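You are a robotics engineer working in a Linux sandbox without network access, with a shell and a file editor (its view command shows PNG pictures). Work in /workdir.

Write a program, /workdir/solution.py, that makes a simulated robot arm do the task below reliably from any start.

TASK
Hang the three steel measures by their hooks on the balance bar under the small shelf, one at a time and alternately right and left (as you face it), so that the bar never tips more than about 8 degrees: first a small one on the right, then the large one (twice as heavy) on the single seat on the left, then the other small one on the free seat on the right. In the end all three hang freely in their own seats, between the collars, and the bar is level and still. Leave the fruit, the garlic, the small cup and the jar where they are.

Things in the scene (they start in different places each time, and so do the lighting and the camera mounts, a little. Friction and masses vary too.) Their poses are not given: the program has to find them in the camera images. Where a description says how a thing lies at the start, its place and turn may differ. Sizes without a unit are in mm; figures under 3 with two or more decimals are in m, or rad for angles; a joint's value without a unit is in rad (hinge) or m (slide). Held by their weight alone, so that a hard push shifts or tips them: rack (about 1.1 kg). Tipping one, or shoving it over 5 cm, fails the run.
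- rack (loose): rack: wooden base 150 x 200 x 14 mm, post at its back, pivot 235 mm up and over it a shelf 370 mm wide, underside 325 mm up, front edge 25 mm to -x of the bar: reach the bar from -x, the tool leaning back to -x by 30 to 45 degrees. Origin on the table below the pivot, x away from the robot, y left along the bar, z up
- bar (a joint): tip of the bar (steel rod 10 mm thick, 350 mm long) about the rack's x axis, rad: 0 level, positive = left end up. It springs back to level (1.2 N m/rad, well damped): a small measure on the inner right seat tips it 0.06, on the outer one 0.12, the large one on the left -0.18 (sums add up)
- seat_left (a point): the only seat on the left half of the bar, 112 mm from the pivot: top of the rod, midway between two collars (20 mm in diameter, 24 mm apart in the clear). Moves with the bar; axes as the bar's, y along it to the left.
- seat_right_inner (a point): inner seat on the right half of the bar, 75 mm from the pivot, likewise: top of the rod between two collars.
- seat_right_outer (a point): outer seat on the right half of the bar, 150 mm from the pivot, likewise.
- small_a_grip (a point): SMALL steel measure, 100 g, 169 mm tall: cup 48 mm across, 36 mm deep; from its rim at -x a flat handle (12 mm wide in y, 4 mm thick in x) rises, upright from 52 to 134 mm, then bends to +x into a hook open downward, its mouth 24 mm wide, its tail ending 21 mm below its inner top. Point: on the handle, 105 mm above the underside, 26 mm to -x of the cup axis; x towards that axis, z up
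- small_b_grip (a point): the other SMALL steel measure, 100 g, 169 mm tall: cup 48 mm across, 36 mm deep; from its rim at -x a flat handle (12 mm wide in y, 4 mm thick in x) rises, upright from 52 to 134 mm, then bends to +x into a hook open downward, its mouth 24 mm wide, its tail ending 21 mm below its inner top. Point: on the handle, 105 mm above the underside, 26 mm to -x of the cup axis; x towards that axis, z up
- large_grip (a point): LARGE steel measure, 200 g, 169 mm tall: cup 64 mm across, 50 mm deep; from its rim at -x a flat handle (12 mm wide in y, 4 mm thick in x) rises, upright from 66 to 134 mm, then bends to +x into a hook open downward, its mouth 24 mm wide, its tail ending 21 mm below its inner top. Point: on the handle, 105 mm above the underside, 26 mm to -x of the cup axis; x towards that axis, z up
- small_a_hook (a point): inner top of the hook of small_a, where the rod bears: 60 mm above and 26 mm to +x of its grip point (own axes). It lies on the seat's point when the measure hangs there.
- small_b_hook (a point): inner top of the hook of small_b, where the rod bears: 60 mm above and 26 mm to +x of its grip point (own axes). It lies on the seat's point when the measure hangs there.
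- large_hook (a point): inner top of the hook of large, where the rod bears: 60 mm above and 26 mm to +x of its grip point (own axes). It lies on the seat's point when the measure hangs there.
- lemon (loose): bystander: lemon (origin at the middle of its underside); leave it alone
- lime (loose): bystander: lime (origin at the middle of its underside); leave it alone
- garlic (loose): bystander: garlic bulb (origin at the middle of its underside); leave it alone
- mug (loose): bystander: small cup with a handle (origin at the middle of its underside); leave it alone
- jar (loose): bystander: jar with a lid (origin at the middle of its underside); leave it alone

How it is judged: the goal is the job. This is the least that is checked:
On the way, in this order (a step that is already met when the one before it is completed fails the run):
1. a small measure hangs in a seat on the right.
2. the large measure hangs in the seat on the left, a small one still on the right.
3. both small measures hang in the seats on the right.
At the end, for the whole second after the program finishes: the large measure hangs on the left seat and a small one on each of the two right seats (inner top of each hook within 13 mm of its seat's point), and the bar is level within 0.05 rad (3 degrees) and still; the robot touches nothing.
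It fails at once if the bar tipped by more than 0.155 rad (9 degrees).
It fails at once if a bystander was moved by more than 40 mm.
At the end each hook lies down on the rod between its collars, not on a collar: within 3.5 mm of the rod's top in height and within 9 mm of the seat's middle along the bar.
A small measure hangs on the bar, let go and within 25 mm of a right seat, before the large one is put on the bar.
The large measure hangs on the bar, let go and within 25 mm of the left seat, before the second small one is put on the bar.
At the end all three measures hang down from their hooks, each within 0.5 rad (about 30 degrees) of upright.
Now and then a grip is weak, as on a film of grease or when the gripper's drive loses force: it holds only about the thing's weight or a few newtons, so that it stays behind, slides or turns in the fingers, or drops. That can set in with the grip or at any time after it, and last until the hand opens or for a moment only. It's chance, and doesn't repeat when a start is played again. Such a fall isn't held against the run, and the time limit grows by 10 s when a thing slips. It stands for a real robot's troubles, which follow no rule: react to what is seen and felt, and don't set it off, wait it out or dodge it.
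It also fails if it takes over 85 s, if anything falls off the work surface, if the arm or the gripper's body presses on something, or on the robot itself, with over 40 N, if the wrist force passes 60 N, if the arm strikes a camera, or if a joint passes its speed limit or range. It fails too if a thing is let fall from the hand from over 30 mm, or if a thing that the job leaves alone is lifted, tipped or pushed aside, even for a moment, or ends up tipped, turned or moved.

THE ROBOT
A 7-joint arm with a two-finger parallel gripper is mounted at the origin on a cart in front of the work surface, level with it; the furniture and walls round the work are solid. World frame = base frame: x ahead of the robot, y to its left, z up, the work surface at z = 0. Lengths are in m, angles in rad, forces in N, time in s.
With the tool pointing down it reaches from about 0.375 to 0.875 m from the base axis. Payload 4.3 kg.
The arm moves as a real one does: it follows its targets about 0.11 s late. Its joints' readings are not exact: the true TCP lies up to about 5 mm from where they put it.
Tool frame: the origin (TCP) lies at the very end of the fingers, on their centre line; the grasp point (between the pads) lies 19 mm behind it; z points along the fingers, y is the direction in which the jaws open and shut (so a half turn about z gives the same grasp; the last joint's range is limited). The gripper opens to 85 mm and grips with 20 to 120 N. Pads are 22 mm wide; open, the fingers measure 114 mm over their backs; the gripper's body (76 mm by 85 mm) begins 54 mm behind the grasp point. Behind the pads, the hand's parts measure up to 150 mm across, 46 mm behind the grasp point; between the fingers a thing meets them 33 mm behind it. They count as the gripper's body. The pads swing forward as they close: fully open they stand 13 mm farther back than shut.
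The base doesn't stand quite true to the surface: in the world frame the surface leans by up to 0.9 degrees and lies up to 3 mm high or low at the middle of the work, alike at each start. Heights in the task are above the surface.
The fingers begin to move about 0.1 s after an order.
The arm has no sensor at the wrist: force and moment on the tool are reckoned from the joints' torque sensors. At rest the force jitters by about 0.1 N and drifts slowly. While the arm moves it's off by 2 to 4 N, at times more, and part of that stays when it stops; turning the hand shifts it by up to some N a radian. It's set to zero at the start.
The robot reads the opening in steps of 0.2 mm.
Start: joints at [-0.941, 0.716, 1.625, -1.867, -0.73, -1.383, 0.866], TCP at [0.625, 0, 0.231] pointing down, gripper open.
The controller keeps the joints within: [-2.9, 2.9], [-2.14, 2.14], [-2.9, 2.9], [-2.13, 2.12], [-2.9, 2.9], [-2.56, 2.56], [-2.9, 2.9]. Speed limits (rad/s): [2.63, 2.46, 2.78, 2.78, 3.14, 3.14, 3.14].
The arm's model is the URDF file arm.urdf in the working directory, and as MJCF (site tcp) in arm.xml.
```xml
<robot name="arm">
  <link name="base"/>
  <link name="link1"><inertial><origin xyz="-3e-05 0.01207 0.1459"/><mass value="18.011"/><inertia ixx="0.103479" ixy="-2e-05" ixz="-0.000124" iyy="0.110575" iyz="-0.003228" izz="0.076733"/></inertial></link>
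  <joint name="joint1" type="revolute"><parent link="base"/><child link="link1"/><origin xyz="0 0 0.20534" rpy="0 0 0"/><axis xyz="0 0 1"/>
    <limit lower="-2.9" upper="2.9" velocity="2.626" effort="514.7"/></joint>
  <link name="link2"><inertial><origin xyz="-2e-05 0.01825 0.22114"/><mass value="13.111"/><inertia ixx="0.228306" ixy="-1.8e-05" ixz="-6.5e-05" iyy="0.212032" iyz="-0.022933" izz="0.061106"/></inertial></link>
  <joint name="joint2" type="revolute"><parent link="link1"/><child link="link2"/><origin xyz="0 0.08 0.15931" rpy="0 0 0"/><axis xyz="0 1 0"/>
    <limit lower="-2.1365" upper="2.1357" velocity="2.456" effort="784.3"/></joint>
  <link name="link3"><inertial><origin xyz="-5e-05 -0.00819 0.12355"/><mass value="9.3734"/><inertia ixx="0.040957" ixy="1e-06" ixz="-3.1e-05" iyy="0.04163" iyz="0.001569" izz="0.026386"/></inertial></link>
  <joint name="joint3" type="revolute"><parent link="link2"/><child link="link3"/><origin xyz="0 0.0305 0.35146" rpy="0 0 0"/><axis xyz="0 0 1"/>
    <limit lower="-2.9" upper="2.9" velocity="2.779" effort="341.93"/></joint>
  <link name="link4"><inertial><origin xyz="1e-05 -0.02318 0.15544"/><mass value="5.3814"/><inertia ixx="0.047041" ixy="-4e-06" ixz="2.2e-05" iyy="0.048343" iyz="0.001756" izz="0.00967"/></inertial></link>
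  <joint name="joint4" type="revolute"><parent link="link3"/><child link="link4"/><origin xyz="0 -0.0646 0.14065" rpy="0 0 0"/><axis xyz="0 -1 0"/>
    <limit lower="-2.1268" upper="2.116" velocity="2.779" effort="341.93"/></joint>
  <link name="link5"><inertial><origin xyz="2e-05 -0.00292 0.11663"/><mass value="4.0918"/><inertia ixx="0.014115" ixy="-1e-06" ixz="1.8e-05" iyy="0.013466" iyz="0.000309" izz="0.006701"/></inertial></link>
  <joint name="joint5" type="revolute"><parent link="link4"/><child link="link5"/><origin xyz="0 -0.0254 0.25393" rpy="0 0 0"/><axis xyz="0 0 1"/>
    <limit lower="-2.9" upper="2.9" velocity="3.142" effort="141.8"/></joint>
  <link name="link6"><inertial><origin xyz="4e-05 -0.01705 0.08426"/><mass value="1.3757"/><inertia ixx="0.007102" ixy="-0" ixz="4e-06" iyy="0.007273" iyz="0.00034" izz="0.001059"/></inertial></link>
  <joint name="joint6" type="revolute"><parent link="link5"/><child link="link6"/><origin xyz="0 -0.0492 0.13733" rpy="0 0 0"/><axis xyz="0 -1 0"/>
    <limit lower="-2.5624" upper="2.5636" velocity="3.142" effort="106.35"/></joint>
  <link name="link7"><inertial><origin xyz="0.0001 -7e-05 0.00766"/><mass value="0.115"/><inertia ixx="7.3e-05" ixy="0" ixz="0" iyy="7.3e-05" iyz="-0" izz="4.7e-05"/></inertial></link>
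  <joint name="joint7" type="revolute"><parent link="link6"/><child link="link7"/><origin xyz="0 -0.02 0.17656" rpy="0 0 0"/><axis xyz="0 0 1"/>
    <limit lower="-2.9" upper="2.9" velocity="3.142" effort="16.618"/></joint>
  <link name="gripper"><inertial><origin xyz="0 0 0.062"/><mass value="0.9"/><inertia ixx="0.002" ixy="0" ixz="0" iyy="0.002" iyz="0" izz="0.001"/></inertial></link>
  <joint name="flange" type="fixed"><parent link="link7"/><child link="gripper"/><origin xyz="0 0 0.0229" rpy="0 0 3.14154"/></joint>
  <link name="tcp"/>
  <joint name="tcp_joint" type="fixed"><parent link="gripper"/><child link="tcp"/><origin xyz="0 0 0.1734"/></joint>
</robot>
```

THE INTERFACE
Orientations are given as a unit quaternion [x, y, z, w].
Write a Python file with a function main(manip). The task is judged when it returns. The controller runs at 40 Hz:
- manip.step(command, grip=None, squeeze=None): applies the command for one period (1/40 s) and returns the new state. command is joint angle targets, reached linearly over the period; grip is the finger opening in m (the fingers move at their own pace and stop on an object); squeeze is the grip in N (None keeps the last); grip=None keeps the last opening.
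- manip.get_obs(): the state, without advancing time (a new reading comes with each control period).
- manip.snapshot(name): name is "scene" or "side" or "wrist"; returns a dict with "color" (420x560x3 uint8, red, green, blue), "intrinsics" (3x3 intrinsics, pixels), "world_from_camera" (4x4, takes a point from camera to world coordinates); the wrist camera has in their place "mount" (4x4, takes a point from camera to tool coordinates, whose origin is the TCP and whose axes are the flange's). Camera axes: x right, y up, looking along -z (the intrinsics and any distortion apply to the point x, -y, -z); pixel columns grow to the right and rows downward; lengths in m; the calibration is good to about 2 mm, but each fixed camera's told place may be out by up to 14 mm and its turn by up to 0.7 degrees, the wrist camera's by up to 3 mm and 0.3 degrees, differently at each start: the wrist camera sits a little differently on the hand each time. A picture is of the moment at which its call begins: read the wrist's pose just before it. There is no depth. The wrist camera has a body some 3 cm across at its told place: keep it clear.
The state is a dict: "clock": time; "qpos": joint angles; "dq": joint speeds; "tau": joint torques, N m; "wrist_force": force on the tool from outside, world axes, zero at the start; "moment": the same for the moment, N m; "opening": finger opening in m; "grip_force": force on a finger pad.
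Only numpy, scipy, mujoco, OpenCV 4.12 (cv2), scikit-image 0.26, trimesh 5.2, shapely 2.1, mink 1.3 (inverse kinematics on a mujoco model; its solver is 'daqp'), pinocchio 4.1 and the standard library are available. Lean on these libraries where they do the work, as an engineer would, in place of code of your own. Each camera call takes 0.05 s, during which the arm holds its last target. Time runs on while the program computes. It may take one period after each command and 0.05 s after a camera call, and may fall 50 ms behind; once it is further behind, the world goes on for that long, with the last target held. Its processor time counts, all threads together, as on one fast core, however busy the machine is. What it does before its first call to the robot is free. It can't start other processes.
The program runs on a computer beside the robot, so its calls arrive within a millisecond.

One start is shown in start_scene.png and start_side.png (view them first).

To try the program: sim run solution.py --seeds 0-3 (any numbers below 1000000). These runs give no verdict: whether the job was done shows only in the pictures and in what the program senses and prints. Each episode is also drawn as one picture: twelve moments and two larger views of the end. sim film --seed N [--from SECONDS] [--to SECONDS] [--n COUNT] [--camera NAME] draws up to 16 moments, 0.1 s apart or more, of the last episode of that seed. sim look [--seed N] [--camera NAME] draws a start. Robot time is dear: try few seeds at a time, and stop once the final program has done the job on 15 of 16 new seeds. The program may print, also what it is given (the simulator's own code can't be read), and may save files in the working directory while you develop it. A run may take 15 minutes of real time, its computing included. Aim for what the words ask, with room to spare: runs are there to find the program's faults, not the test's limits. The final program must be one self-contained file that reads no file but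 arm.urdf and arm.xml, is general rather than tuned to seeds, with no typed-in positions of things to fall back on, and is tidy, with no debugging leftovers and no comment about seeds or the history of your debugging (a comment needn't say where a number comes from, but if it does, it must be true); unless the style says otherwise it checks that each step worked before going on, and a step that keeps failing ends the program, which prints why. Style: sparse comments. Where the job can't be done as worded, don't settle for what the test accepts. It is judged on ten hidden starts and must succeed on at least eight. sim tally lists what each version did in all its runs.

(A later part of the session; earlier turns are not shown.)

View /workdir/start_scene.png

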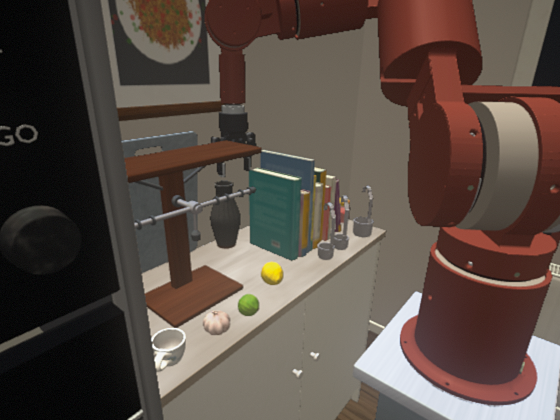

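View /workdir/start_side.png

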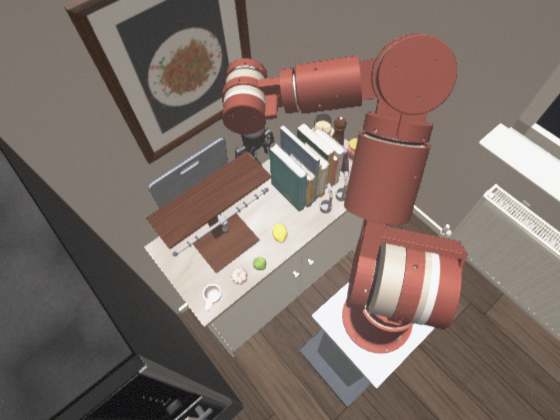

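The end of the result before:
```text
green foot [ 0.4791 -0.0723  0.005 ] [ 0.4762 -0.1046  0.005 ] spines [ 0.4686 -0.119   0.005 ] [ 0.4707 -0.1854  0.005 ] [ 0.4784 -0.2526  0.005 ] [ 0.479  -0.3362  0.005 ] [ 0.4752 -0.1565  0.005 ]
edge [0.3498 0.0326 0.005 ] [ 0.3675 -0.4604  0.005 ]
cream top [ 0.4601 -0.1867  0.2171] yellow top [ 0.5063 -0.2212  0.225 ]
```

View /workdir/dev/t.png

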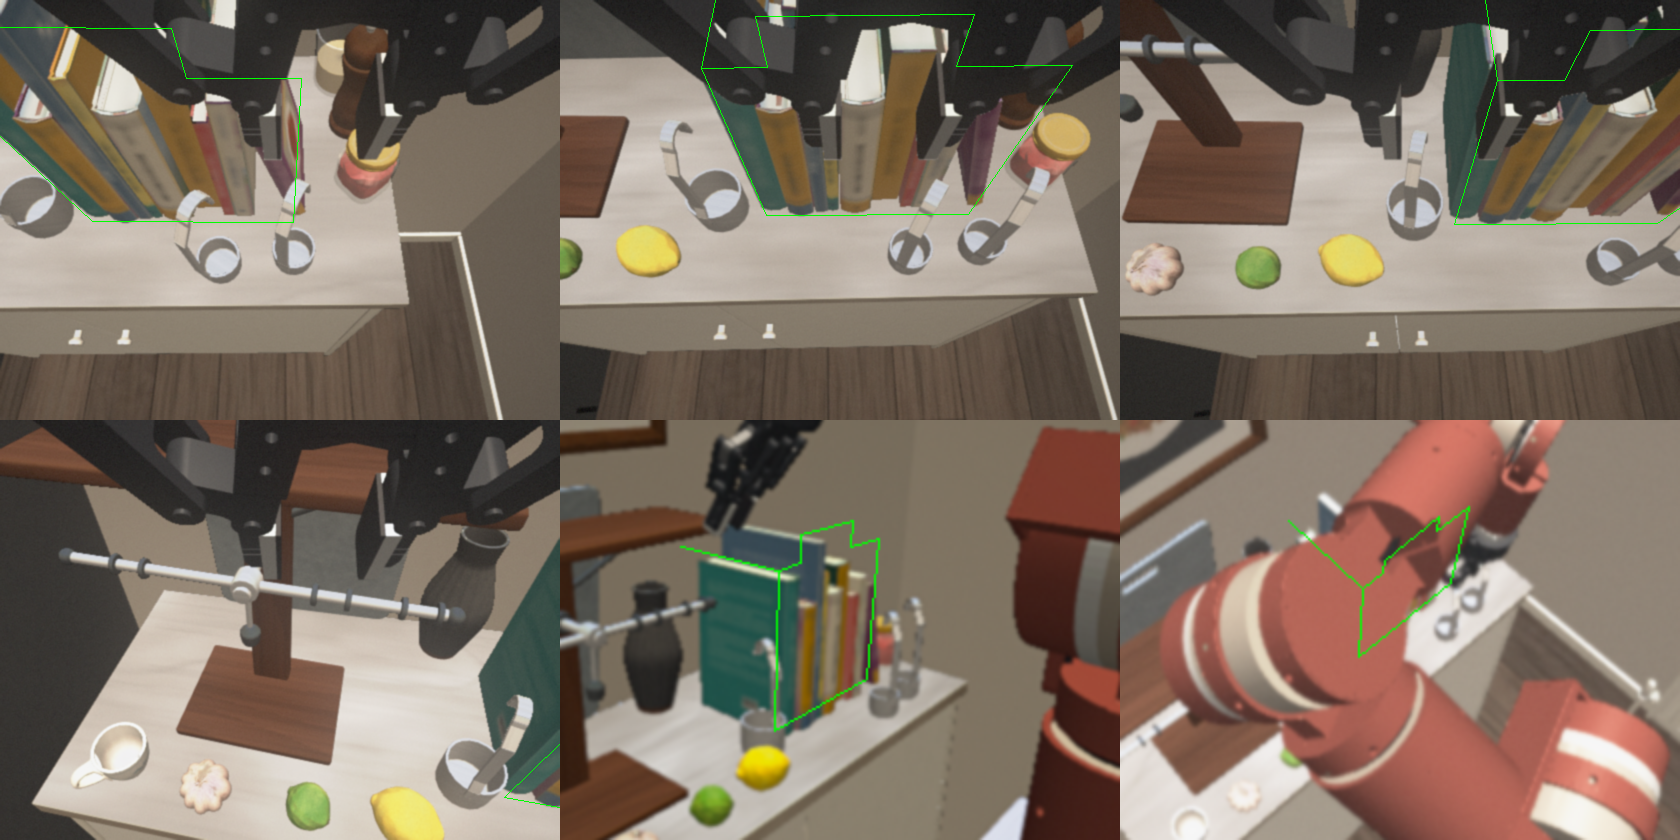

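```bash
cd /workdir; cat > solution.py <<'E'
"""Hang three steel measures on the balance bar: small right, large left, small right.

Everything is located with the wrist camera, by fitting outlines to edges in its pictures. The hand
works with the camera on its underside, where it clears the shelf.
"""
from itertools import product

import cv2
import mink
import mujoco
import numpy as np
from scipy.interpolate import CubicSpline
from scipy.ndimage import gaussian_filter1d
from scipy.spatial.transform import Rotation, Slerp

cv2.setNumThreads(1)

DT = 0.025
PAD = 0.019
SPEED_LIMITS = np.array([2.63, 2.46, 2.78, 2.78, 3.14, 3.14, 3.14])
X, Y, Z = np.eye(3)
inv = np.linalg.inv


class Failure(Exception):
    pass


def pose(position=(0, 0, 0), yaw=0.0, pitch=0.0, roll=0.0):
    T = np.eye(4)
    T[:3, :3] = Rotation.from_euler("ZYX", [yaw, pitch, roll]).as_matrix()
    T[:3, 3] = position
    return T


def angles(T):
    """Yaw, pitch and roll."""
    return Rotation.from_matrix(T[:3, :3]).as_euler("ZYX")


def apply(T, points):
    return np.asarray(points) @ T[:3, :3].T + T[:3, 3]


def shifted(T, offset):
    T = T.copy()
    T[:3, 3] += offset
    return T


def hand_pose(grasp_point, yaw, lean):
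    """TCP pose leaning back by `lean` degrees, with the camera on the underside."""
    return pose(grasp_point, yaw, np.pi - np.radians(lean)) @ pose(PAD * Z)


# ---------------------------------------------------------------- shapes

PIVOT_HEIGHT, ROD_RADIUS, COLLAR_RADIUS, BAR_STIFFNESS = 0.235, 0.005, 0.010, 1.2
SEATS = {"outer right": -0.150, "inner right": -0.075, "left": 0.112}
COLLARS = np.array([seat + side for seat in SEATS.values() for side in (-0.014, 0.014)])
BASE_FRONT, BASE_BACK, BASE_SIDE, BASE_TOP = -0.035, 0.115, 0.100, 0.014
ARCH_CENTRE, ARCH_RADIUS = 0.153 * Z, 0.012


def edges(points, along, brighter=0.0, weight=1.0):
    """Rows of point, direction of the edge, direction to its brighter side (zero if unknown), weight."""
    rows = np.empty((len(points), 10))
    rows[:, :3], rows[:, 3:6], rows[:, 6:9], rows[:, 9] = points, along, brighter, weight
    return rows


def line(a, b, count, **kind):
    a, b = np.array(a), np.array(b)
    return edges(a + np.outer((np.arange(count) + 0.5) / count, b - a), (b - a) / np.linalg.norm(b - a), **kind)


def arc(centre, radius, u, v, turns, outward=0, weight=1.0):
    cos, sin = np.cos(turns)[:, None], np.sin(turns)[:, None]
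    out = cos * u + sin * v
    return edges(centre + radius * out, cos * v - sin * u, outward * out, weight)


class Measure:
    """Origin in the middle of the cup's underside, handle at -x."""

    def __init__(self, name, radius, depth, mass):
        self.name, self.radius, self.depth, self.weight = name, radius, depth, 9.81 * mass
        self.foot = 0.9 * radius
        self.pose = self.seat = None
        arch = [(-0.014 * np.cos(a), 0.153 + 0.014 * np.sin(a)) for a in np.linspace(0, np.pi, 9)]
        spine = np.array([(0.001 - radius, depth), (-0.026, depth + 0.016), (-0.026, 0.134), (-0.014, 0.148), *arch])
        self.spine = np.insert(spine, 1, 0.0, axis=1)
        self.strip = np.vstack([line(a, b, max(1, round(np.linalg.norm(b - a) / 0.003)))
                                for a, b in zip(self.spine, self.spine[1:])])
        self.strip_normal = np.cross(self.strip[:, 3:6], Y)

    def handle_outline(self, eye):
        front = np.sign(np.sum(self.strip_normal * (eye - self.strip[:, :3]), axis=1))[:, None]
        sides = [self.strip.copy(), self.strip.copy()]
        for side, rows in zip((-1, 1), sides):
            rows[:, :3] += side * 0.006 * Y + self.strip_normal * front * (-0.002 if side * eye[1] > 0.006 else 0.002)
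        return np.vstack(sides)

    def outline(self, eye):
        near = np.arctan2(eye[1], eye[0])
        half = near + np.linspace(-1.35, 1.35, 18)
        r, rim = self.radius, self.depth * Z
        parts = [self.handle_outline(eye), arc(rim, r, X, Y, half, -1), arc(rim, r - 0.002, X, Y, half + np.pi, 1),
                 arc(rim, r, X, Y, half + np.pi, weight=0.5)]
        reach = r + (r - self.foot) * (eye[2] / self.depth - 1)
        if np.hypot(*eye[:2]) > 1.2 * abs(reach):
            graze = np.arccos(reach / np.hypot(*eye[:2]))
            parts.append(arc(0 * Z, self.foot, X, Y, near + graze * np.linspace(-0.95, 0.95, 20)))
            for a in (near - graze, near + graze):
                out = np.array([np.cos(a), np.sin(a), 0])
                parts.append(line(self.foot * out, r * out + rim, 7))
        return np.vstack(parts)

    def hulls(self):
        ring = arc(0 * Z, self.radius, X, Y, np.linspace(0, 6, 16))[:, :3]
        return [np.vstack([ring, ring + self.depth * Z]), np.vstack([self.spine - 0.007 * Y, self.spine + 0.007 * Y])]


def base_outline(eye):
    parts = [line((BASE_FRONT, -BASE_SIDE, 0), (BASE_FRONT, BASE_SIDE, 0), 24, brighter=-X),
             line((BASE_BACK, -BASE_SIDE, BASE_TOP), (BASE_BACK, BASE_SIDE, BASE_TOP), 24, brighter=X)]
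    for side in (-1, 1):
        y, z = side * BASE_SIDE, 0 if side * eye[1] > BASE_SIDE else BASE_TOP
        parts.append(line((BASE_FRONT, y, z), (BASE_BACK, y, z), 14, brighter=side * Y))
    return np.vstack(parts)


def bar_outline(eye):
    """Edges of the rod and its dark collars; origin at the pivot."""
    toward = eye * (1, 0, 1) / np.hypot(eye[0], eye[2])
    across = np.cross(Y, toward)
    parts = []
    for side in (-1, 1):
        rod = line(-0.166 * Y + side * ROD_RADIUS * across, 0.166 * Y + side * ROD_RADIUS * across, 70)
        parts.append(rod[(np.abs(rod[:, 1]) > 0.02) & (np.abs(rod[:, 1, None] - COLLARS).min(axis=1) > 0.006)])
    for y, side in product(COLLARS, (-1, 1)):
        face = y + side * 0.002
        radius = ROD_RADIUS if side * (eye[1] - face) > 0 else COLLAR_RADIUS
        rows = arc(face * Y, radius, toward, across, np.linspace(-0.6, 0.6, 5) * ROD_RADIUS / radius, weight=2)
        rows[:, 6:9] = side * Y
        parts.append(rows)
    return np.vstack(parts)


# ---------------------------------------------------------------- vision

FINGER_OUTLINE = np.array([(0.012, 0.030, 0.001), (0.014, 0.034, -0.028), (0.018, 0.050, -0.042),
                           (0.018, 0.072, -0.085), (0.018, 0.072, -0.1)])


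class View:
    """A wrist picture with the pose it was taken from."""

    def __init__(self, shot, tcp):
        self.tcp, self.K = tcp, np.array(shot["intrinsics"])
        self.camera = tcp @ np.array(shot["mount"]) @ np.diag([1.0, -1, -1, 1])
        self.eye = self.camera[:3, 3]
        self.image = cv2.GaussianBlur(np.float32(shot["color"]), (0, 0), 0.7)
        self.free = np.zeros(self.image.shape[:2], np.uint8)
        self.free[3:-3, 3:-3] = 1
        fingers = np.vstack([FINGER_OUTLINE, FINGER_OUTLINE[::-1] * (1, -1, 1)])
        cv2.fillPoly(self.free, [np.int32(self.project(apply(tcp, fingers)))], 0)

    def project(self, points):
        c = (points - self.eye) @ self.camera[:3, :3]
        return c[..., :2] / np.maximum(c[..., 2:], 1e-3) * self.K[0, 0] + self.K[:2, 2]

    def hide(self, measure, T):
        for hull in measure.hulls():
            polygon = cv2.convexHull(np.int32(self.project(apply(T, hull))))
            cv2.fillConvexPoly(self.free, polygon, 0)
            cv2.polylines(self.free, [polygon], True, 0, 5)

    def plan(self, image, xs, ys, z):
        """The image resampled on a level grid at height z."""
        grid = np.stack(np.broadcast_arrays(xs[:, None], ys[None], z), axis=-1)
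        return cv2.remap(image, np.float32(self.project(grid)), None, cv2.INTER_LINEAR)

    def profiles(self, outline, T, reach):
        """For the outline's visible rows: pixel, normal, and edge strength along the normal."""
        rows = outline(apply(inv(T), self.eye))
        points = apply(T, rows[:, :3])
        pixels = self.project(points)
        keep = cv2.remap(self.free, np.float32(pixels[None]), None, cv2.INTER_NEAREST)[0] > 0
        rows, points, pixels = rows[keep], points[keep], pixels[keep]
        if not keep.any():
            return rows, pixels, pixels, np.zeros((0, 4 * reach + 3))
        along = self.project(points + 1e-3 * rows[:, 3:6] @ T[:3, :3].T) - pixels
        normals = along[:, ::-1] * (1, -1) / (np.linalg.norm(along, axis=1, keepdims=True) + 1e-9)
        brighter = self.project(points + 1e-3 * rows[:, 6:9] @ T[:3, :3].T) - pixels
        polarity = np.sum(brighter * normals, axis=1, keepdims=True) * rows[:, 6:9].any(axis=1, keepdims=True)
        offsets = np.arange(-2 * reach - 2, 2 * reach + 3) / 2
        probes = np.float32(pixels[:, None] + offsets[:, None] * normals[:, None])
        colours = cv2.remap(self.image, probes, None, cv2.INTER_LINEAR)
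        slope = colours[:, 2:] - colours[:, :-2]
        strength = np.sqrt(np.mean(slope ** 2, axis=2))
        return rows, pixels, normals, np.where(polarity * slope.sum(axis=2) < 0, 0, strength)

    def match(self, outline, T, reach):
        """Rows that have an edge within `reach` pixels, its pixel, normal and offset, and the count in sight."""
        rows, pixels, normals, strength = self.profiles(outline, T, reach)
        offsets = np.arange(-2 * reach, 2 * reach + 1) / 2
        before, middle, after = strength[:, :-2], strength[:, 1:-1], strength[:, 2:]
        merit = np.where((middle > before) & (middle >= after) & (middle > 3), middle / (middle + 12), 0)
        merit = merit * np.exp(-0.5 * (offsets / reach) ** 2)
        best = np.arange(len(rows)), merit.argmax(axis=1)
        shift = offsets[best[1]] + 0.25 * (before - after)[best] / ((before - 2 * middle + after)[best] - 1e-6)
        found = merit[best] > 0
        return rows[found], (pixels + shift[:, None] * normals)[found], normals[found], shift[found], len(rows)


def best_guess(views, outline, guesses):
    def support(T):
        strength = np.concatenate([view.profiles(outline, T, 1)[3].max(axis=1) for view in views])
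        return np.sum(strength / (strength + 10)) / (len(strength) + 20)

    return max(guesses, key=support)


def fit(views, outline, start, spread, reaches=(4, 3, 2, 2), about=0 * Z):
    """Fit a pose to picture edges; returns it with the share of the visible outline that lies on an edge.

    `spread` is the prior's standard deviation for shifts along, and turns about, the thing's own axes.
    """
    spread, p = np.array(spread), np.zeros(6)

    def place(p):
        T = np.eye(4)
        T[:3, :3] = cv2.Rodrigues(p[3:])[0]
        T[:3, 3] = p[:3] + about - T[:3, :3] @ about
        return start @ T

    def misfit(p, matches):
        T = place(p)
        return np.concatenate([np.sum((view.project(apply(T, rows[:, :3])) - pixels) * normals, axis=1)
                               for view, (rows, pixels, normals, _, _) in zip(views, matches)])

    for reach in reaches:
        matches = [view.match(outline, place(p), reach) for view in views]
        trust = 0.3 * np.concatenate([rows[:, 9] for rows, *_ in matches])
        error = misfit(p, matches)
        J = np.column_stack([(misfit(p + 1e-5 * e, matches) - error) / 1e-5 for e in np.eye(6)])
        step = np.zeros(6)
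        for _ in range(4):
            Jw = J.T * trust / (1 + ((error + J @ step) / (0.3 * reach)) ** 2)
            step = -np.linalg.solve(Jw @ J + np.diag(spread ** -2), Jw @ error + p / spread ** 2)
        p = p + step
    matches = [view.match(outline, place(p), 2) for view in views]
    on_edge = sum(np.sum(np.abs(shift) < 1) for *_, shift, _ in matches)
    return place(p), on_edge / max(sum(count for *_, count in matches), 60)


def rim_votes(views, xs, ys, measure):
    """Map of how well a circle of the cup's radius, at the height of its rim, follows edges."""
    cell = xs[1] - xs[0]
    half = int(measure.radius / cell) + 4
    dx, dy = np.mgrid[-half:half + 1, -half:half + 1] * cell
    ring = np.exp(-0.5 * ((np.hypot(dx, dy) - measure.radius + 0.001) / 0.0015) ** 2)
    ring, angle = ring / ring.sum(), 2 * np.arctan2(dy, dx)
    field, sight = 0, 0.5
    for view in views:
        gx, gy = np.gradient(view.plan(view.image, xs, ys, measure.depth).mean(axis=2))
        free = view.plan(view.free, xs, ys, measure.depth)
        field = field + free * np.array([gx ** 2 - gy ** 2, 2 * gx * gy]) / (gx ** 2 + gy ** 2 + 30)
        sight = sight + free
    return sum(cv2.filter2D(part / sight, -1, ring * wave(angle)) for part, wave in zip(field, (np.cos, np.sin)))


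def find_standing(views, measure, count, taken):
    """Poses of up to `count` upright measures of one size, away from the places `taken`."""
    xs, ys = np.arange(0.34, 0.60, 0.002), np.arange(-0.47, 0.2, 0.002)
    votes = rim_votes(views, xs, ys, measure)
    for place in taken:
        votes[np.hypot(xs[:, None] - place[0], ys - place[1]) < 0.045] = -1
    found = []
    for _ in range(count + 2):
        i, j = np.unravel_index(votes.argmax(), votes.shape)
        votes[np.hypot(xs[:, None] - xs[i], ys - ys[j]) < 0.04] = -1
        guess = best_guess(views, measure.handle_outline,
                           [pose((xs[i], ys[j], 0), yaw) for yaw in np.arange(-1.5, 1.0, 0.14)])
        found.append(fit(views, measure.outline, guess, (0.01, 0.01, 0.005, 0.012, 0.012, 0.2), (5, 4, 3, 2, 2)))
    log("standing", measure.name, [(desc(T), round(s, 2)) for T, s in found])  # DEV
    return [T for T, share in sorted(found, key=lambda f: -f[1])[:count] if share > 0.5]


def find_rack(views):
    """Pose of the rack from its dark wooden base."""
    xs, ys = np.arange(0.38, 0.68, 0.002), np.arange(0.0, 0.46, 0.002)
    red, green, blue = np.moveaxis(views[0].plan(views[0].image, xs, ys, BASE_TOP / 2), 2, 0)
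    wood = np.float32((red > 1.35 * green) & (red > 1.5 * blue) & (green < 110))
    dx, dy = np.mgrid[-60:61, -60:61] * 0.002
    peaks = []
    for yaw in np.arange(-0.36, 0.37, 0.04):
        u, v = dx * np.cos(yaw) + dy * np.sin(yaw) - BASE_FRONT, np.abs(dy * np.cos(yaw) - dx * np.sin(yaw))
        inside = (u > 0) & (u < 0.08) & (v < BASE_SIDE)
        around = (u > -0.015) & (u < 0.08) & (v < BASE_SIDE + 0.015) & ~inside
        votes = cv2.filter2D(wood, -1, np.float32(inside / inside.sum() - around / around.sum()))
        i, j = np.unravel_index(votes.argmax(), votes.shape)
        peaks.append((votes[i, j], xs[i], ys[j], yaw))
    _, x, y, yaw = max(peaks)
    return fit(views, base_outline, pose((x, y, 0), yaw), (0.02, 0.02, 0.005, 0.008, 0.008, 0.05), (9, 6, 4, 2, 2))


def find_bar(views, expected, spread):
    guess = best_guess(views, bar_outline, [expected @ pose(dz * Z, roll=roll) for dz, roll
                                            in product(np.arange(-0.012, 0.0121, 0.002), (-0.02, 0, 0.02))])
    guess = best_guess(views, bar_outline, [guess @ pose(dy * Y) for dy in np.arange(-0.008, 0.0081, 0.001)])
    return fit(views, bar_outline, guess, spread, (4, 3, 3, 2, 2))


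# ---------------------------------------------------------------- kinematics and clearance

BASE_CAPSULES = {
    "pedestal": ("world", (0, 0, 0, 0, 0, 0.26), 0.095),
    "shoulder": ("link2", (0, -0.15, 0, 0, -0.01, 0), 0.12),
    "yoke_front": ("link2", (0.08, -0.19, 0.09, 0.08, 0.03, 0.09), 0.04),
    "yoke_back": ("link2", (-0.08, -0.19, 0.09, -0.08, 0.03, 0.09), 0.04),
}
ARM_CAPSULES = {
    "upper_arm": ("link2", (0, 0.0305, 0.12, 0, 0.0305, 0.41), 0.085),
    "elbow": ("link3", (0, -0.05, 0.1407, 0, 0.05, 0.1407), 0.092),
    "forearm": ("link4", (0, -0.0254, 0.05, 0, -0.0254, 0.31), 0.058),
    "wrist": ("link5", (0, -0.04, 0.137, 0, 0.04, 0.137), 0.066),
}
HAND_CAPSULES = {
    "tube": ("link6", (0, -0.02, 0.04, 0, -0.02, 0.2), 0.033),
    "palm": ("gripper", (0, 0, 0.01, 0, 0, 0.065), 0.04),
    "knuckles": ("gripper", (0, -0.052, 0.085, 0, 0.052, 0.085), 0.018),
    "links": ("gripper", (0, -0.036, 0.115, 0, 0.036, 0.115), 0.019),
    "fingers": ("gripper", (0, -0.022, 0.143, 0, 0.022, 0.143), 0.013),
    "tips": ("gripper", (0, -0.016, 0.163, 0, 0.016, 0.163), 0.012),
    "camera": ("gripper", (0.0695, 0.0115, 0.025, 0.0695, 0.0115, 0.03), 0.022),
}
FURNITURE = {
    "wall": ((0.73, -1.5, -0.9), (0.9, 1.5, 2.0)),
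    "fridge": ((0.09, 0.54, -0.9), (0.75, 1.15, 0.9)),
    "books": ((0.468, -0.345, 0.0), (0.66, -0.068, 0.245)),
    "tall_books": ((0.468, -0.25, 0.0), (0.66, -0.12, 0.285)),
}
RACK_BOXES = {
    "shelf": ((-0.025, -0.185, 0.09), (0.1, 0.185, 0.106)),
    "post": ((0.05, -0.025, -0.235), (0.1, 0.025, 0.09)),
}
BAR_CAPSULES = [((0, -0.175, 0, 0, 0.175, 0), 0.01), ((-0.008, 0, 0, -0.008, 0, -0.065), 0.014)]
ARM_BIT, HAND_BIT = 1, 2
FAR = pose(50 * Z)


def add_capsule(body, ends, radius, **options):
    body.add_geom(type=mujoco.mjtGeom.mjGEOM_CAPSULE, fromto=ends, size=(radius, 0, 0), margin=0.02, **options)


def add_box(body, low, high, **options):
    low, high = np.array(low), np.array(high)
    body.add_geom(type=mujoco.mjtGeom.mjGEOM_BOX, pos=(low + high) / 2, size=(high - low) / 2, **options)


def add_measure(body, measure, **options):
    r = measure.depth / 2
    for a in np.arange(3) * np.pi / 3:
        x, y = (measure.radius - 0.85 * r) * np.array([np.cos(a), np.sin(a)])
        add_capsule(body, (x, y, r, -x, -y, r), r, **options)
    add_capsule(body, (-0.026, 0, measure.depth, -0.026, 0, 0.134), 0.007, **options)
    add_capsule(body, (0, 0, 0.15, 0, 0, 0.153), 0.018, **options)


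class Planner:
    def __init__(self, measures):
        spec = mujoco.MjSpec.from_file("arm.xml")
        obstacle = dict(contype=0, conaffinity=ARM_BIT | HAND_BIT)
        for capsules, contype, conaffinity in ((BASE_CAPSULES, 0, HAND_BIT), (ARM_CAPSULES, ARM_BIT, 0),
                                               (HAND_CAPSULES, HAND_BIT, 0)):
            for name, (body, ends, radius) in capsules.items():
                add_capsule(spec.body(body), ends, radius, name=name, contype=contype, conaffinity=conaffinity)
        for name, corners in FURNITURE.items():
            add_box(spec.worldbody, *corners, name=name, **obstacle)
        rack, bar = (spec.worldbody.add_body(name=name, mocap=True, pos=FAR[:3, 3]) for name in ("rack", "bar"))
        for corners in RACK_BOXES.values():
            add_box(rack, *corners, **obstacle)
        for ends, radius in BAR_CAPSULES:
            add_capsule(bar, ends, radius, **obstacle)
        for measure in measures:
            add_measure(spec.worldbody.add_body(name=measure.name, mocap=True, pos=FAR[:3, 3]), measure, **obstacle)
            held = spec.body("gripper").add_body(name="held " + measure.name, pos=FAR[:3, 3])
            add_measure(held, measure, contype=HAND_BIT, conaffinity=0, density=1)
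        self.measures = measures
        self.model = spec.compile()
        self.config = mink.Configuration(self.model)
        self.data = self.config.data
        self.tool = mink.FrameTask("tcp", "site", 1.0, 0.3, lm_damping=0.02)
        self.posture = mink.PostureTask(self.model, 0.003)
        self.limits = [
            mink.ConfigurationLimit(self.model, gain=1.0, min_distance_from_limits=0.025),
            mink.CollisionAvoidanceLimit(self.model, [(list(ARM_CAPSULES), ["fridge"])], gain=1.0,
                                         minimum_distance_from_collisions=0.02, collision_detection_distance=0.25),
        ]

    def put(self, name, T):
        index = self.model.body(name).mocapid[0]
        self.data.mocap_pos[index] = T[:3, 3]
        mujoco.mju_mat2Quat(self.data.mocap_quat[index], T[:3, :3].ravel())

    def clearance(self, path, target=None, grip=None):
        """Least gap along a path. The `target` measure is no obstacle; with a `grip` it rides in the hand."""
        for measure in self.measures:
            self.put(measure.name, FAR if measure is target or measure.pose is None else measure.pose)
            T = pose(self.model.site("tcp").pos) @ (grip if measure is target and grip is not None else FAR)
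            body = self.model.body("held " + measure.name)
            body.pos = T[:3, 3]
            mujoco.mju_mat2Quat(body.quat, T[:3, :3].ravel())
        gap = 0.02
        for q in path:
            self.fk(q)
            mujoco.mj_collision(self.model, self.data)
            for c in self.data.contact:  # DEV
                if c.dist < gap: self.why = (round(c.dist, 4), [self.model.geom(g).name or self.model.body(self.model.geom_bodyid[g]).name for g in c.geom])  # DEV
            gap = self.data.contact.dist.min(initial=gap)
        return gap

    def fk(self, q):
        self.data.qpos[:] = q
        mujoco.mj_kinematics(self.model, self.data)
        T = np.eye(4)
        T[:3, :3], T[:3, 3] = self.data.site_xmat[0].reshape(3, 3), self.data.site_xpos[0]
        return T

    def approach(self, T, near, turn_cost, stiffness, steps):
        self.tool.set_target(mink.SE3.from_matrix(T))
        self.tool.set_orientation_cost(turn_cost)
        self.posture.set_target(near)
        self.posture.set_cost(stiffness)
        self.config.update(near)
        for _ in range(steps):
            try:
                dq = mink.solve_ik(self.config, [self.tool, self.posture], 1.0, "daqp", 1e-5, limits=self.limits)
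            except mink.NoSolutionFound:
                break
            size = np.abs(dq).max()
            self.config.integrate_inplace(dq, min(1.0, 0.4 / (size + 1e-9)))
            if size < 2e-3:
                break
        return self.config.q

    def ik(self, T, near):
        q = self.approach(T, np.array(near), 0.3, 0.003, 20)
        error = self.tool.compute_error(self.config)
        return q if np.linalg.norm(error[:3]) < 4e-4 and np.linalg.norm(error[3:]) < 3e-3 else None

    def trace(self, q, poses, spacing=0.008):
        """Joint path from q in straight lines through the poses, or None if the arm can't follow."""
        path = [q]
        for T1 in poses:
            T0 = self.fk(path[-1])
            count = max(2, int(np.ceil(np.linalg.norm((T1 - T0)[:3, 3]) / spacing)))
            for T in between(T0, T1, np.arange(1, count + 1) / count):
                q = self.ik(T, path[-1])
                if q is None or np.abs(q - path[-1]).max() > 0.25:
                    return None
                path.append(q)
        return np.array(path)

    def sweep(self, q0, q1, via=(), turn_cost=0.1, stiffness=0.06, count=24):
        """Joint path from q0 to q1 whose TCP passes near the via points."""
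        T0, T1 = self.fk(q0), self.fk(q1)
        points = np.array([T0[:3, 3], *via, T1[:3, 3]])
        run = np.r_[0, np.cumsum(np.linalg.norm(np.diff(points, axis=0), axis=1) + 1e-6)]
        shares = np.arange(1, count) / count
        path = [q0]
        for s, T in zip(shares, between(T0, T1, shares)):
            T[:3, 3] = [np.interp(s * run[-1], run, column) for column in points.T]
            path.append(self.approach(T, q0 + s * (q1 - q0), turn_cost, stiffness, 3))
        return smoothed(np.array(path + [q1]))


def between(T0, T1, shares):
    poses = np.array([T0 + s * (T1 - T0) for s in shares])
    poses[:, :3, :3] = Slerp([0, 1], Rotation.from_matrix([T0[:3, :3], T1[:3, :3]]))(shares).as_matrix()
    return poses


def smoothed(path):
    padded = np.pad(path, ((4, 4), (0, 0)), mode="reflect", reflect_type="odd")
    return gaussian_filter1d(padded, 0.8, axis=0)[4:-4]


def finely(path):
    steps = np.arange(0, len(path) - 1, 0.34)
    return np.column_stack([np.interp(steps, np.arange(len(path)), joint) for joint in path.T])


# ---------------------------------------------------------------- robot

class Robot:
    def __init__(self, manip, planner):
        self.manip, self.planner = manip, planner
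        self.state = manip.get_obs()
        self.q = np.array(self.state["qpos"])

    def step(self, **gripper):
        self.state = self.manip.step(self.q, **gripper)
        TRACE.append((self.q, self.state))  # DEV

    def wait(self, seconds, **gripper):
        for _ in range(round(seconds / DT)):
            self.step(**gripper)

    def settle(self, tolerance=0.003):
        for _ in range(40):
            self.step()
            if np.abs(self.state["dq"]).max() < 0.03 and np.abs(self.state["qpos"] - self.q).max() < tolerance:
                break

    def look(self, tolerance=0.01):
        self.settle(tolerance)
        self.state = self.manip.get_obs()
        shot = self.manip.snapshot("wrist")
        SHOTS.append((self.state, shot))  # DEV
        return View(shot, self.planner.fk(self.state["qpos"]))

    def follow(self, path, speed, guard=None):
        """Run through a joint path from rest to rest; stop early and return False if the guard trips."""
        tips = np.array([self.planner.fk(q)[:3, 3] for q in path])
        legs = np.maximum(np.max(np.abs(np.diff(path, axis=0)) / (0.55 * SPEED_LIMITS), axis=1),
                          np.linalg.norm(np.diff(tips, axis=0), axis=1) / speed) + 1e-4
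        knots = np.r_[0, np.cumsum(legs)]
        ramp = np.clip(knots[-1], 0.25, 0.55)
        t = np.arange(DT / 2, max(knots[-1], ramp) + ramp, DT)
        rate = np.sin(np.pi / 2 * np.clip(np.minimum(t, t[-1] + DT / 2 - t) / ramp, 0, 1)) ** 2
        for self.q in CubicSpline(knots, path, bc_type="natural")(np.cumsum(rate) / rate.sum() * knots[-1]):
            self.step()
            if guard and guard():
                return False
        return True


# ---------------------------------------------------------------- the job

# Close to its base the arm can lean the tool back only with the elbow swung out to one side.
ELBOW_LEFT = (0.4, 1.05, -1.25, -2.0, 1.65, -1.1, 1.7)
ELBOW_RIGHT = (2.0, -1.1, -1.3, -2.0, 1.7, 1.55, 1.3)
SURVEY_POSTURE = (0.5, 0.8, -1.45, -1.75, 1.0, -1.3, 2.0)
HANGING_POSTURES = [(1.1, 0.85, -1.28, -2.05, 1.6, -0.6, 2.1), (1.55, 1.0, -1.3, -2.0, 1.7, -0.5, 2.4),
                    (0.6, 0.4, 0.1, -1.9, 2.35, 0.65, 1.4), (1.1, 0.45, -0.7, -2.0, 2.75, 0.4, 1.0),
                    (2.6, -1.05, -1.3, -2.0, 1.7, 1.6, 1.6), (2.8, -0.4, -1.8, -2.0, 2.1, 1.0, 1.6)]
TABLE_VIEWS = [((0.36, -0.33, 0.33), 0, 10), ((0.36, -0.18, 0.33), 0, 10), ((0.37, -0.02, 0.33), 0, 10)]
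RACK_VIEWS = [((0.37, 0.13, 0.41), 0.2, 32), ((0.36, 0.26, 0.39), 0.15, 32)]

OPEN, SQUEEZE = 0.034, 80
GRIP_X = -0.028
MIN_GAP = 0.006
CARRY_X, CARRY_Z = 0.375, 0.32
# Where the rod's axis is, in the measure's frame, before and as it passes under the hook's mouth.
ROD_AHEAD, ROD_BELOW = np.array([0.028, 0, 0.124]), np.array([0.0, 0, 0.134])
ATTEMPTS = 3


class Slip(Exception):
    pass


class Job:
    def __init__(self, manip):
        self.large = Measure("large measure", 0.032, 0.050, 0.2)
        self.smalls = [Measure(f"small measure {n}", 0.024, 0.036, 0.1) for n in (1, 2)]
        self.measures = [self.large, *self.smalls]
        self.planner = Planner(self.measures)
        self.robot = Robot(manip, self.planner)
        self.bar = self.rack = None

    def run(self):
        self.survey()
        first, last = sorted(self.smalls, key=lambda measure: -measure.pose[1, 3])
        # Starting on the outer seat keeps the bar lowest under the shelf and the large measure's tilt least.
        for measure, seat in ((first, "outer right"), (self.large, "left"), (last, "inner right")):
            self.transfer(measure, seat)

    # ------------------------------------------------------------ looking

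    def survey(self):
        robot, planner = self.robot, self.planner
        robot.wait(0.3, grip=OPEN, squeeze=SQUEEZE)
        start = planner.fk(robot.q)
        # The hand starts between the shelf's end and the books.
        rise = planner.trace(robot.q, [shifted(start, (0, -0.025, 0.015)), shifted(start, (-0.02, -0.028, 0.19))], 0.02)
        q = planner.ik(hand_pose(*TABLE_VIEWS[0]), SURVEY_POSTURE)
        robot.follow(smoothed(rise), 0.25)
        robot.follow(planner.sweep(robot.q, q, [(0.40, -0.25, 0.42)], turn_cost=0), 0.5)
        self.find_measures(self.measures)
        views = self.look_from(RACK_VIEWS)
        base, share = find_rack(views)
        log("base", desc(base), share)  # DEV
        if share < 0.4:
            raise Failure("the rack's base was not found")
        bar, share = find_bar(views, base @ pose(PIVOT_HEIGHT * Z), (0.008, 0.008, 0.008, 0.02, 1e-4, 0.02))
        log("bar", desc(bar), share, "rel", desc(inv(base) @ bar))  # DEV
        draw(views[0], [(bar_outline, bar), (base_outline, base)]); draw(views[1], [(bar_outline, bar), (base_outline, base)])  # DEV
        if share < 0.45:
            raise Failure("the bar was not found")
        self.set_bar(bar)

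    def look_from(self, places):
        views = []
        for place in places:
            self.travel(self.planner.ik(hand_pose(*place), SURVEY_POSTURE))
            views.append(self.robot.look())
        return views

    def find_measures(self, wanted):
        views = self.look_from(TABLE_VIEWS)
        taken = [m.pose[:3, 3] for m in self.measures if m not in wanted and m.seat is None]
        for kind in ([self.large], self.smalls):
            group = [m for m in kind if m in wanted]
            poses = find_standing(views, group[0], len(group), taken) if group else []
            if len(poses) < len(group):
                raise Failure(f"the {group[-1].name} is not to be seen standing on the counter")
            for measure, T in zip(group, poses):
                measure.pose = T
                taken.append(T[:3, 3])

    def set_bar(self, bar):
        self.bar, self.rack = bar, pose(bar[:3, 3], angles(bar)[0])
        self.planner.put("bar", self.bar)
        self.planner.put("rack", self.rack)
        for measure in self.measures:
            if measure.seat:
                measure.pose = self.hanging_pose(measure.seat)

    def hanging_pose(self, seat, swing=-0.05):
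        rod = apply(self.bar, SEATS[seat] * Y)
        return pose(rod, angles(self.rack)[0], swing) @ pose(-ARCH_CENTRE - (ARCH_RADIUS - ROD_RADIUS) * Z)

    def update_bar(self, view, expected):
        for measure in self.measures:
            if measure.seat:
                view.hide(measure, measure.pose)
        bar, share = find_bar([view], expected, (0.005, 0.005, 0.005, 0.03, 1e-4, 0.008))
        log("bar", desc(bar), round(share, 2), "rel", desc(inv(expected) @ bar))  # DEV
        draw(view, [(bar_outline, bar)])  # DEV
        if share < 0.45:
            raise Failure("the bar is not where it was")
        self.set_bar(bar)

    def see_in_hand(self, view, measure, grip, spread):
        seen, share = fit([view], measure.outline, view.tcp @ grip, spread, about=np.array([GRIP_X, 0, 0.115]))
        log("in hand", desc(inv(grip) @ inv(view.tcp) @ seen), "hook", apply(inv(grip) @ inv(view.tcp) @ seen, ARCH_CENTRE) - ARCH_CENTRE, round(share, 2), self.robot.state["opening"], round(self.robot.state["grip_force"], 1))  # DEV
        draw(view, [(measure.outline, seen)])  # DEV
        return inv(view.tcp) @ seen, share

    def check_grip(self, view, measure, grip):
        seen, share = self.see_in_hand(view, measure, grip, (0.004, 0.002, 0.004, 0.01, 0.05, 0.02))
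        points = np.array([0 * Z, ARCH_CENTRE])
        if share < 0.45 or np.linalg.norm(apply(seen, points) - apply(grip, points), axis=1).max() > 0.003:
            raise Slip

    # ------------------------------------------------------------ planning

    def route(self, q0, q1, measure=None, grip=None):
        """A clear path between two places, by way of the lane along the counter's front."""
        planner = self.planner
        a, b = planner.fk(q0)[:3, 3], planner.fk(q1)[:3, 3]
        options = [] if grip is not None else [lambda: planner.sweep(q0, q1)]
        for x, z in ((CARRY_X, CARRY_Z), (CARRY_X - 0.02, CARRY_Z + 0.03), (CARRY_X + 0.015, CARRY_Z + 0.06)):
            via = [(min(x, p[0]), p[1], max(z, p[2])) for p in (a, b)]
            options.append(lambda via=via: planner.sweep(q0, q1, via))
        if q0[5] * q1[5] < 0:
            options = []
            high = [planner.approach(hand_pose((0.37, np.clip(p[1], -0.2, 0.2), 0.36), 0, 15), q, 0.1, 0.03, 6)
                    for p, q in ((a, q0), (b, q1))]
            for lift in (0, 0.3):
                over = np.linspace(*high, 17)
                over[:, 3] += lift * np.sin(np.linspace(0, np.pi, 17))
                options.append(lambda over=over: smoothed(np.vstack([
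                    planner.sweep(q0, high[0], count=8)[:-1], over, planner.sweep(high[1], q1, count=8)[1:]])))
        for option in options:
            path = option()
            if np.abs(np.diff(path, axis=0)).max() < 0.35 and planner.clearance(finely(path), measure, grip) > MIN_GAP:
                return path
            log("  route rejected", np.abs(np.diff(path, axis=0)).max(), getattr(planner, "why", 0))  # DEV
        return None

    def travel(self, q):
        if q is not None and np.abs(q - self.robot.q).max() < 0.01:
            return
        path = None if q is None else self.route(self.robot.q, q)
        if path is None:
            raise Failure("found no clear way for the empty hand")
        self.robot.follow(path, 0.5)

    def plan_pick(self, measure, posture, leans=range(27, 7, -2)):
        """Paths down to the grasp and up from it, and the measure's pose in the hand."""
        planner = self.planner
        for lean, height in product(leans, (0.115, 0.127)):
            T = measure.pose @ hand_pose((GRIP_X, 0, height), 0, lean)
            q = planner.ik(T, posture)
            if q is None:
                continue
            down = planner.trace(q, [T @ pose(-0.085 * Z)], 0.012)
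            if down is None or planner.clearance(down, measure) < MIN_GAP:
                continue
            grip = inv(T) @ measure.pose
            up = planner.trace(q, [shifted(T, 0.012 * Z), shifted(T, (-0.006, 0, 0.075))], 0.012)
            if up is not None and planner.clearance(up, measure, grip) > MIN_GAP / 2:
                return dict(lean=lean, height=height, down=down[::-1], up=up, grip=grip)
        return None

    def plan_hang(self, measure, seat, grip, posture, lean):
        """Paths from the lookout to just ahead of the rod, onto the rod, and away again."""
        planner = self.planner
        rod = apply(self.bar, SEATS[seat] * Y)
        hand = hand_pose(rod, angles(self.rack)[0], lean)

        def meeting(point, place):
            return shifted(hand, place - apply(hand @ grip, point))

        # The hand follows the bar most of the way down and never presses on it.
        sag = 0.7 * measure.weight * SEATS[seat] ** 2 / BAR_STIFFNESS
        seated = meeting(ARCH_CENTRE, rod - (ARCH_RADIUS - ROD_RADIUS + sag) * Z)
        q = planner.ik(seated, posture)
        if q is None:
            return None
        onto = planner.trace(q, [meeting(ARCH_CENTRE, rod), meeting(ROD_BELOW, rod), meeting(ROD_AHEAD, rod)], 0.005)
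        away = planner.trace(q, [seated @ pose(-0.07 * Z)], 0.012)
        if onto is None or away is None or planner.clearance(np.vstack([onto, away]), measure) < MIN_GAP / 2:
            return None
        return dict(lean=lean, onto=smoothed(onto[::-1]), away=away)

    def plan_lookout(self, measure, seat, grip, q):
        for (x, z, lean) in ((-0.125, 0.105, 31), (-0.125, 0.135, 27), (-0.11, 0.16, 23)):
            back = self.planner.trace(q, [self.rack @ hand_pose((x, 0.7 * SEATS[seat], z), 0, lean)], 0.02)
            if back is not None and self.planner.clearance(back, measure, grip) > MIN_GAP:
                return back[-1]
        return None

    def plan_transfer(self, measure, seat):
        picks = {}
        nominal = inv(hand_pose((GRIP_X, 0, 0.115), 0, 22))
        for lean, posture in product(range(31, 24, -1), HANGING_POSTURES):
            rough = self.plan_hang(measure, seat, nominal, posture, lean)
            if rough is None:
                continue
            side = ELBOW_LEFT if rough["onto"][0, 5] < 0 else ELBOW_RIGHT
            if side not in picks:
                picks[side] = self.plan_pick(measure, side)
            pick = picks[side]
            hang = pick and self.plan_hang(measure, seat, pick["grip"], rough["onto"][-1], lean)
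            lookout = self.plan_lookout(measure, seat, pick["grip"], hang["onto"][0]) if hang else None
            if lookout is None or lookout[5] * side[5] < 0:
                continue
            if self.route(pick["up"][-1], lookout, measure, pick["grip"]) is not None:
                log("plan", measure.name, "pick", pick["lean"], pick["height"], pick["down"][-1], "hang", lean, hang["onto"][-1], "look", lookout)  # DEV
                return pick, hang, lookout
        raise Failure(f"the arm can't take the {measure.name} to the {seat} seat")

    # ------------------------------------------------------------ doing

    def transfer(self, measure, seat):
        robot = self.robot
        pick, hang, lookout = self.plan_transfer(measure, seat)
        self.travel(pick["down"][0])
        view = robot.look()
        seen, share = fit([view], measure.outline, measure.pose, (0.006, 0.006, 0.004, 0.008, 0.008, 0.05), (7, 5, 3, 2, 2))
        log("pregrasp", desc(seen), round(share, 2), "rel", desc(inv(measure.pose) @ seen))  # DEV
        draw(view, [(measure.outline, seen)])  # DEV
        measure.pose = seen
        pick = self.plan_pick(measure, pick["down"][-1], range(pick["lean"], 7, -1))
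        robot.follow(smoothed(np.vstack([robot.q, pick["down"][2:]])), 0.15)
        robot.settle()
        robot.wait(0.55, grip=0.0, squeeze=SQUEEZE)
        view = robot.look()
        grip, share = self.see_in_hand(view, measure, inv(view.tcp) @ measure.pose, (0.002, 0.003, 0.002, 0.015, 0.01, 0.04))
        robot.follow(pick["up"][:3], 0.08)
        self.check_grip(robot.look(), measure, grip)
        carry = self.route(pick["up"][-1], lookout, measure, grip)
        robot.follow(smoothed(np.vstack([pick["up"][2:-1], carry])), 0.35)
        view = robot.look()
        self.check_grip(view, measure, grip)
        view.hide(measure, view.tcp @ grip)
        self.update_bar(view, self.bar)
        hang = next(h for lean in range(hang["lean"], 22, -1) if (h := self.plan_hang(measure, seat, grip, hang["onto"][-1], lean)))
        robot.follow(self.planner.sweep(robot.q, hang["onto"][0], count=10), 0.25)
        view = robot.look(0.003)
        self.check_grip(view, measure, grip)
        view.hide(measure, view.tcp @ grip); b, s = fit([view], bar_outline, self.bar, (.003, .003, .003, .005, 1e-4, .003)); draw(view, [(bar_outline, b)]); log("near bar", desc(inv(self.bar) @ b), s, hang["lean"])  # DEV
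        robot.follow(hang["onto"], 0.06)
        robot.settle()
        log("release", robot.state["wrist_force"])  # DEV
        robot.wait(0.5, grip=OPEN)
        robot.follow(smoothed(np.vstack([hang["away"][:-1], self.planner.sweep(hang["away"][-1], lookout, count=8)])), 0.25)
        measure.seat = seat
        self.set_bar(self.bar @ pose(roll=-measure.weight * SEATS[seat] / BAR_STIFFNESS))
        for _ in range(3):
            view = robot.look()
            guess = best_guess([view], measure.outline, [self.hanging_pose(seat, s) for s in np.arange(-0.35, 0.3, 0.02)])
            seen, share = fit([view], measure.outline, guess, (0.003, 0.006, 0.003, 0.05, 0.1, 0.1), (6, 4, 3, 2, 2), about=ARCH_CENTRE)
            draw(view, [(measure.outline, seen)])  # DEV
            self.update_bar(view, self.bar)
            log("hung", apply(inv(self.bar) @ seen, 0.165 * Z) - SEATS[seat] * Y, angles(inv(self.rack) @ seen), share)  # DEV


def main(manip):
    global MANIP; MANIP = manip  # DEV
    try:
        Job(manip).run()
        print("All three measures hang in their seats and the bar is level.")
    except Failure as failure:
        print("Stopped:", failure)
    finally: dump()  # DEV
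E
cat > dev/tail.py <<'E'

import pickle,os,time
np.set_printoptions(precision=4,suppress=True,linewidth=200)
TRACE=[];SHOTS=[];DRAW=[];MANIP=None
def desc(T):return np.r_[T[:3,3],angles(T)].round(4)
def log(*a):print('%5.1f'%(MANIP.get_obs()['clock'] if MANIP else 0),*a)
def draw(view,items):DRAW.append((MANIP.get_obs()['clock'],view,view.free.copy(),[(view.project(apply(T,f(apply(inv(T),view.eye))[:,:3]))) for f,T in items]))
def dump():
    log('end')
    n=len([f for f in os.listdir('dev/ep')])
    pickle.dump(dict(trace=TRACE,shots=SHOTS,draw=[(t,np.uint8(v.image),fr,p) for t,v,fr,p in DRAW]),open(f'dev/ep/{n}.pkl','wb'));print('saved',n)
E
mkdir -p dev/ep; cat > dev/mk.sh <<'E'
cat /workdir/solution.py /workdir/dev/tail.py > /workdir/dev/run.py
E
cat > dev/plantest.py <<'E'
import sys;from run import *
import run
class Fake:
    def get_obs(self):return dict(qpos=np.array([-0.941, 0.716, 1.625, -1.867, -0.73, -1.383, 0.866]),clock=0)
lay=[((.535,.25,-.19),(.4289,-.3934,-.49),(.4516,-.0275,-.53),(.4159,-.2125,-.58)),((.514,.204,-.125),(.4205,-.2552,-.77),(.4278,-.1388,-.72),(.406,-.364,-.64)),((.501,.229,-.03),(.4729,-.025,-.2),(.4098,-.2463,-.56),(.42,-.33,-.485)),((.538,.303,.08),(.429,-.144,-.63),(.4012,-.2385,-.35),(.4186,-.4,-.91))]
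for r,*ms in lay:
    J=Job(Fake());P=J.planner
    for m,(x,y,a) in zip(J.measures,ms):m.pose=pose((x,y,.005),a)
    J.set_bar(pose((r[0],r[1],.24),r[2]));q=None
    for v in TABLE_VIEWS+RACK_VIEWS:
        q1=P.ik(hand_pose(*v),SURVEY_POSTURE);assert q1 is not None,v
        if q is not None:assert J.route(q,q1) is not None
        q=q1
    for m,s in((J.smalls[0],'outer right'),(J.large,'left'),(J.smalls[1],'inner right')):
        t=time.process_time()
        try:pick,hang,look=J.plan_transfer(m,s)
        except Failure as e:print(e,P.why);continue
        print('   time',round(time.process_time()-t,2),'transit',J.route(q,pick['down'][0]) is not None);q=look
        m.seat=s;J.set_bar(J.bar@pose(roll=-m.weight*SEATS[s]/1.2))
    print()
E
sh dev/mk.sh; python dev/plantest.py
```

```text
  0.0 plan small measure 1 pick 19 0.115 [ 0.8711  1.0459 -1.1328 -2.0299  1.4227 -0.6907  2.6013] hang 31 [ 1.1683  0.9259 -1.1047 -1.992   1.4162 -0.4661  2.5507] look [ 1.5297  1.1941 -1.7964 -1.9002  1.2776 -1.1242  2.875 ]
   time 0.17 transit True
  0.0 plan large measure pick 27 0.115 [ 1.5927 -1.247  -1.4102 -1.8533  1.5725  1.3131  0.8673] hang 31 [ 0.6441  0.5375  0.1014 -1.7343  2.3391  0.6833  1.5022] look [ 0.6972  0.199   0.1582 -1.7989  2.5223  0.9473  1.3571]
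   time 0.05 transit True
  0.0   route rejected 0.06630046060878769 (-0.0315, ['elbow', 'fridge'])
  0.0   route rejected 0.07215141541144843 (-0.0242, ['elbow', 'fridge'])
  0.0   route rejected 0.06972073454739147 (-0.0265, ['elbow', 'fridge'])
  0.0   route rejected 0.06630046060877859 (-0.0315, ['elbow', 'fridge'])
  0.0   route rejected 0.07215141541143832 (-0.0242, ['elbow', 'fridge'])
  0.0   route rejected 0.06972073454737959 (-0.0265, ['elbow', 'fridge'])
  0.0 plan small measure 2 pick 23 0.115 [ 1.9835 -1.1617 -1.3408 -2.096   1.6351  1.5501  1.5695] hang 31 [ 0.4399  0.3473 -0.0196 -2.0848  2.2617  0.3857  1.3865] look [ 0.6628  0.0051 -0.0442 -2.0325  2.5902  0.7907  1.1401]
  0.0   route rejected 0.4020002348742371 (0.0102, ['held small measure 2', 'bar'])
   time 0.29 transit True

  0.0   route rejected 0.04984038801751223 (0.0045, ['elbow', 'fridge'])
  0.0 plan small measure 1 pick 23 0.115 [ 0.6448  1.2657 -1.345  -2.0904  1.7105 -0.9296  2.3331] hang 31 [ 1.0335  0.9197 -1.1818 -2.0669  1.6429 -0.6055  2.1121] look [ 1.5493  1.024  -1.7434 -2.0035  1.2213 -0.9833  2.715 ]
  0.0   route rejected 0.05308954187772952 (-0.0299, ['elbow', 'fridge'])
  0.0   route rejected 0.049390151843715535 (-0.0204, ['elbow', 'fridge'])
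  0.0   route rejected 0.05259480807756112 (-0.0147, ['elbow', 'fridge'])
  0.0   route rejected 0.05186236188601767 (-0.0127, ['elbow', 'fridge'])
   time 0.16 transit False
  0.0 plan large measure pick 27 0.115 [ 1.9969 -1.1612 -1.3679 -2.084   1.56    1.6181  1.7406] hang 31 [ 0.6132  0.4499  0.0745 -1.8969  2.2964  0.5625  1.4766] look [ 0.6352  0.0633  0.1424 -1.9662  2.5585  0.8451  1.2356]
   time 0.1 transit True
  0.0 plan small measure 2 pick 27 0.115 [-0.0818  1.1572 -1.223  -1.9657  1.8175 -1.0284  1.6152] hang 31 [ 1.2536  0.9811 -1.2142 -1.9773  1.4434 -0.5786  2.5344] look [ 1.6129  1.0863 -1.7257 -1.9342  1.2016 -1.0072  2.875 ]
  0.0   route rejected 0.1512406382884598 (-0.01, ['tips', 'rack'])
  0.0   route rejected 0.1512406382884598 (-0.0651, ['tips', 'wall'])
   time 0.1 transit False

  0.0 plan small measure 1 pick 23 0.115 [ 0.2017  1.1414 -1.2557 -2.0718  1.7562 -0.9944  1.7382] hang 31 [ 1.0417  0.8965 -1.1636 -2.0652  1.6576 -0.6178  2.0223] look [ 1.5754  0.9952 -1.7408 -2.0132  1.2407 -0.981   2.624 ]
  0.0   route rejected 0.07294312383095636 (-0.0189, ['elbow', 'fridge'])
  0.0   route rejected 0.07201766333026449 (-0.0157, ['elbow', 'fridge'])
  0.0   route rejected 0.07633411180611815 (-0.0117, ['elbow', 'fridge'])
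  0.0   route rejected 0.07611399637091298 (-0.0095, ['elbow', 'fridge'])
   time 0.07 transit False
  0.0 plan large measure pick 23 0.115 [ 2.4247 -1.1717 -1.3425 -2.077   1.6264  1.5785  1.6047] hang 31 [ 0.6418  0.4355  0.0936 -1.927   2.2722  0.5314  1.459 ] look [ 0.6474  0.0275  0.1625 -2.0074  2.5769  0.8091  1.1732]
   time 0.06 transit True
  0.0 plan small measure 2 pick 27 0.115 [-0.0647  1.1373 -1.2091 -1.985   1.8135 -1.0745  1.4737] hang 31 [ 1.2787  1.0103 -1.2576 -1.9833  1.5283 -0.6504  2.4003] look [ 1.6655  1.0449 -1.7123 -1.9522  1.2015 -0.9794  2.81  ]
  0.0   route rejected 0.1524158228702599 (-0.0089, ['tips', 'rack'])
  0.0   route rejected 0.1524158228702599 (-0.0637, ['tips', 'wall'])
   time 0.06 transit False

  0.0 plan small measure 1 pick 23 0.115 [ 0.0942  1.0973 -1.2221 -2.0896  1.7455 -1.0697  1.4302] hang 31 [ 1.0723  0.9062 -1.07   -1.9084  1.516  -0.5681  2.1939] look [ 1.5692  0.9252 -1.5848 -1.8871  1.1725 -0.8914  2.6991]
  0.0   route rejected 0.08389171692417952 (-0.015, ['elbow', 'fridge'])
  0.0   route rejected 0.07809946717778016 (-0.0133, ['elbow', 'fridge'])
  0.0   route rejected 0.08150140010220874 (-0.0095, ['elbow', 'fridge'])
  0.0   route rejected 0.08203771698200057 (-0.0074, ['elbow', 'fridge'])
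   time 0.06 transit False
  0.0 plan large measure pick 23 0.127 [ 2.2328 -1.1177 -1.344  -2.0965  1.6872  1.6404  1.8539] hang 31 [ 0.619   0.4838  0.1839 -1.7972  2.3193  0.5846  1.3203] look [ 0.6022  0.1136  0.2448 -1.9132  2.5761  0.7891  1.0976]
   time 0.06 transit True
  0.0 plan small measure 2 pick 27 0.115 [-0.0067  1.2264 -1.2564 -1.8741  1.765  -0.9147  2.0467] hang 31 [ 1.2765  1.0204 -1.1837 -1.8297  1.4279 -0.6345  2.5043] look [ 1.6356  0.9926 -1.5845 -1.8282  1.1594 -0.9198  2.8417]
  0.0   route rejected 0.14559802352391005 (-0.002, ['tips', 'rack'])
  0.0   route rejected 0.14559802352391005 (-0.0653, ['tips', 'wall'])
   time 0.05 transit False
```

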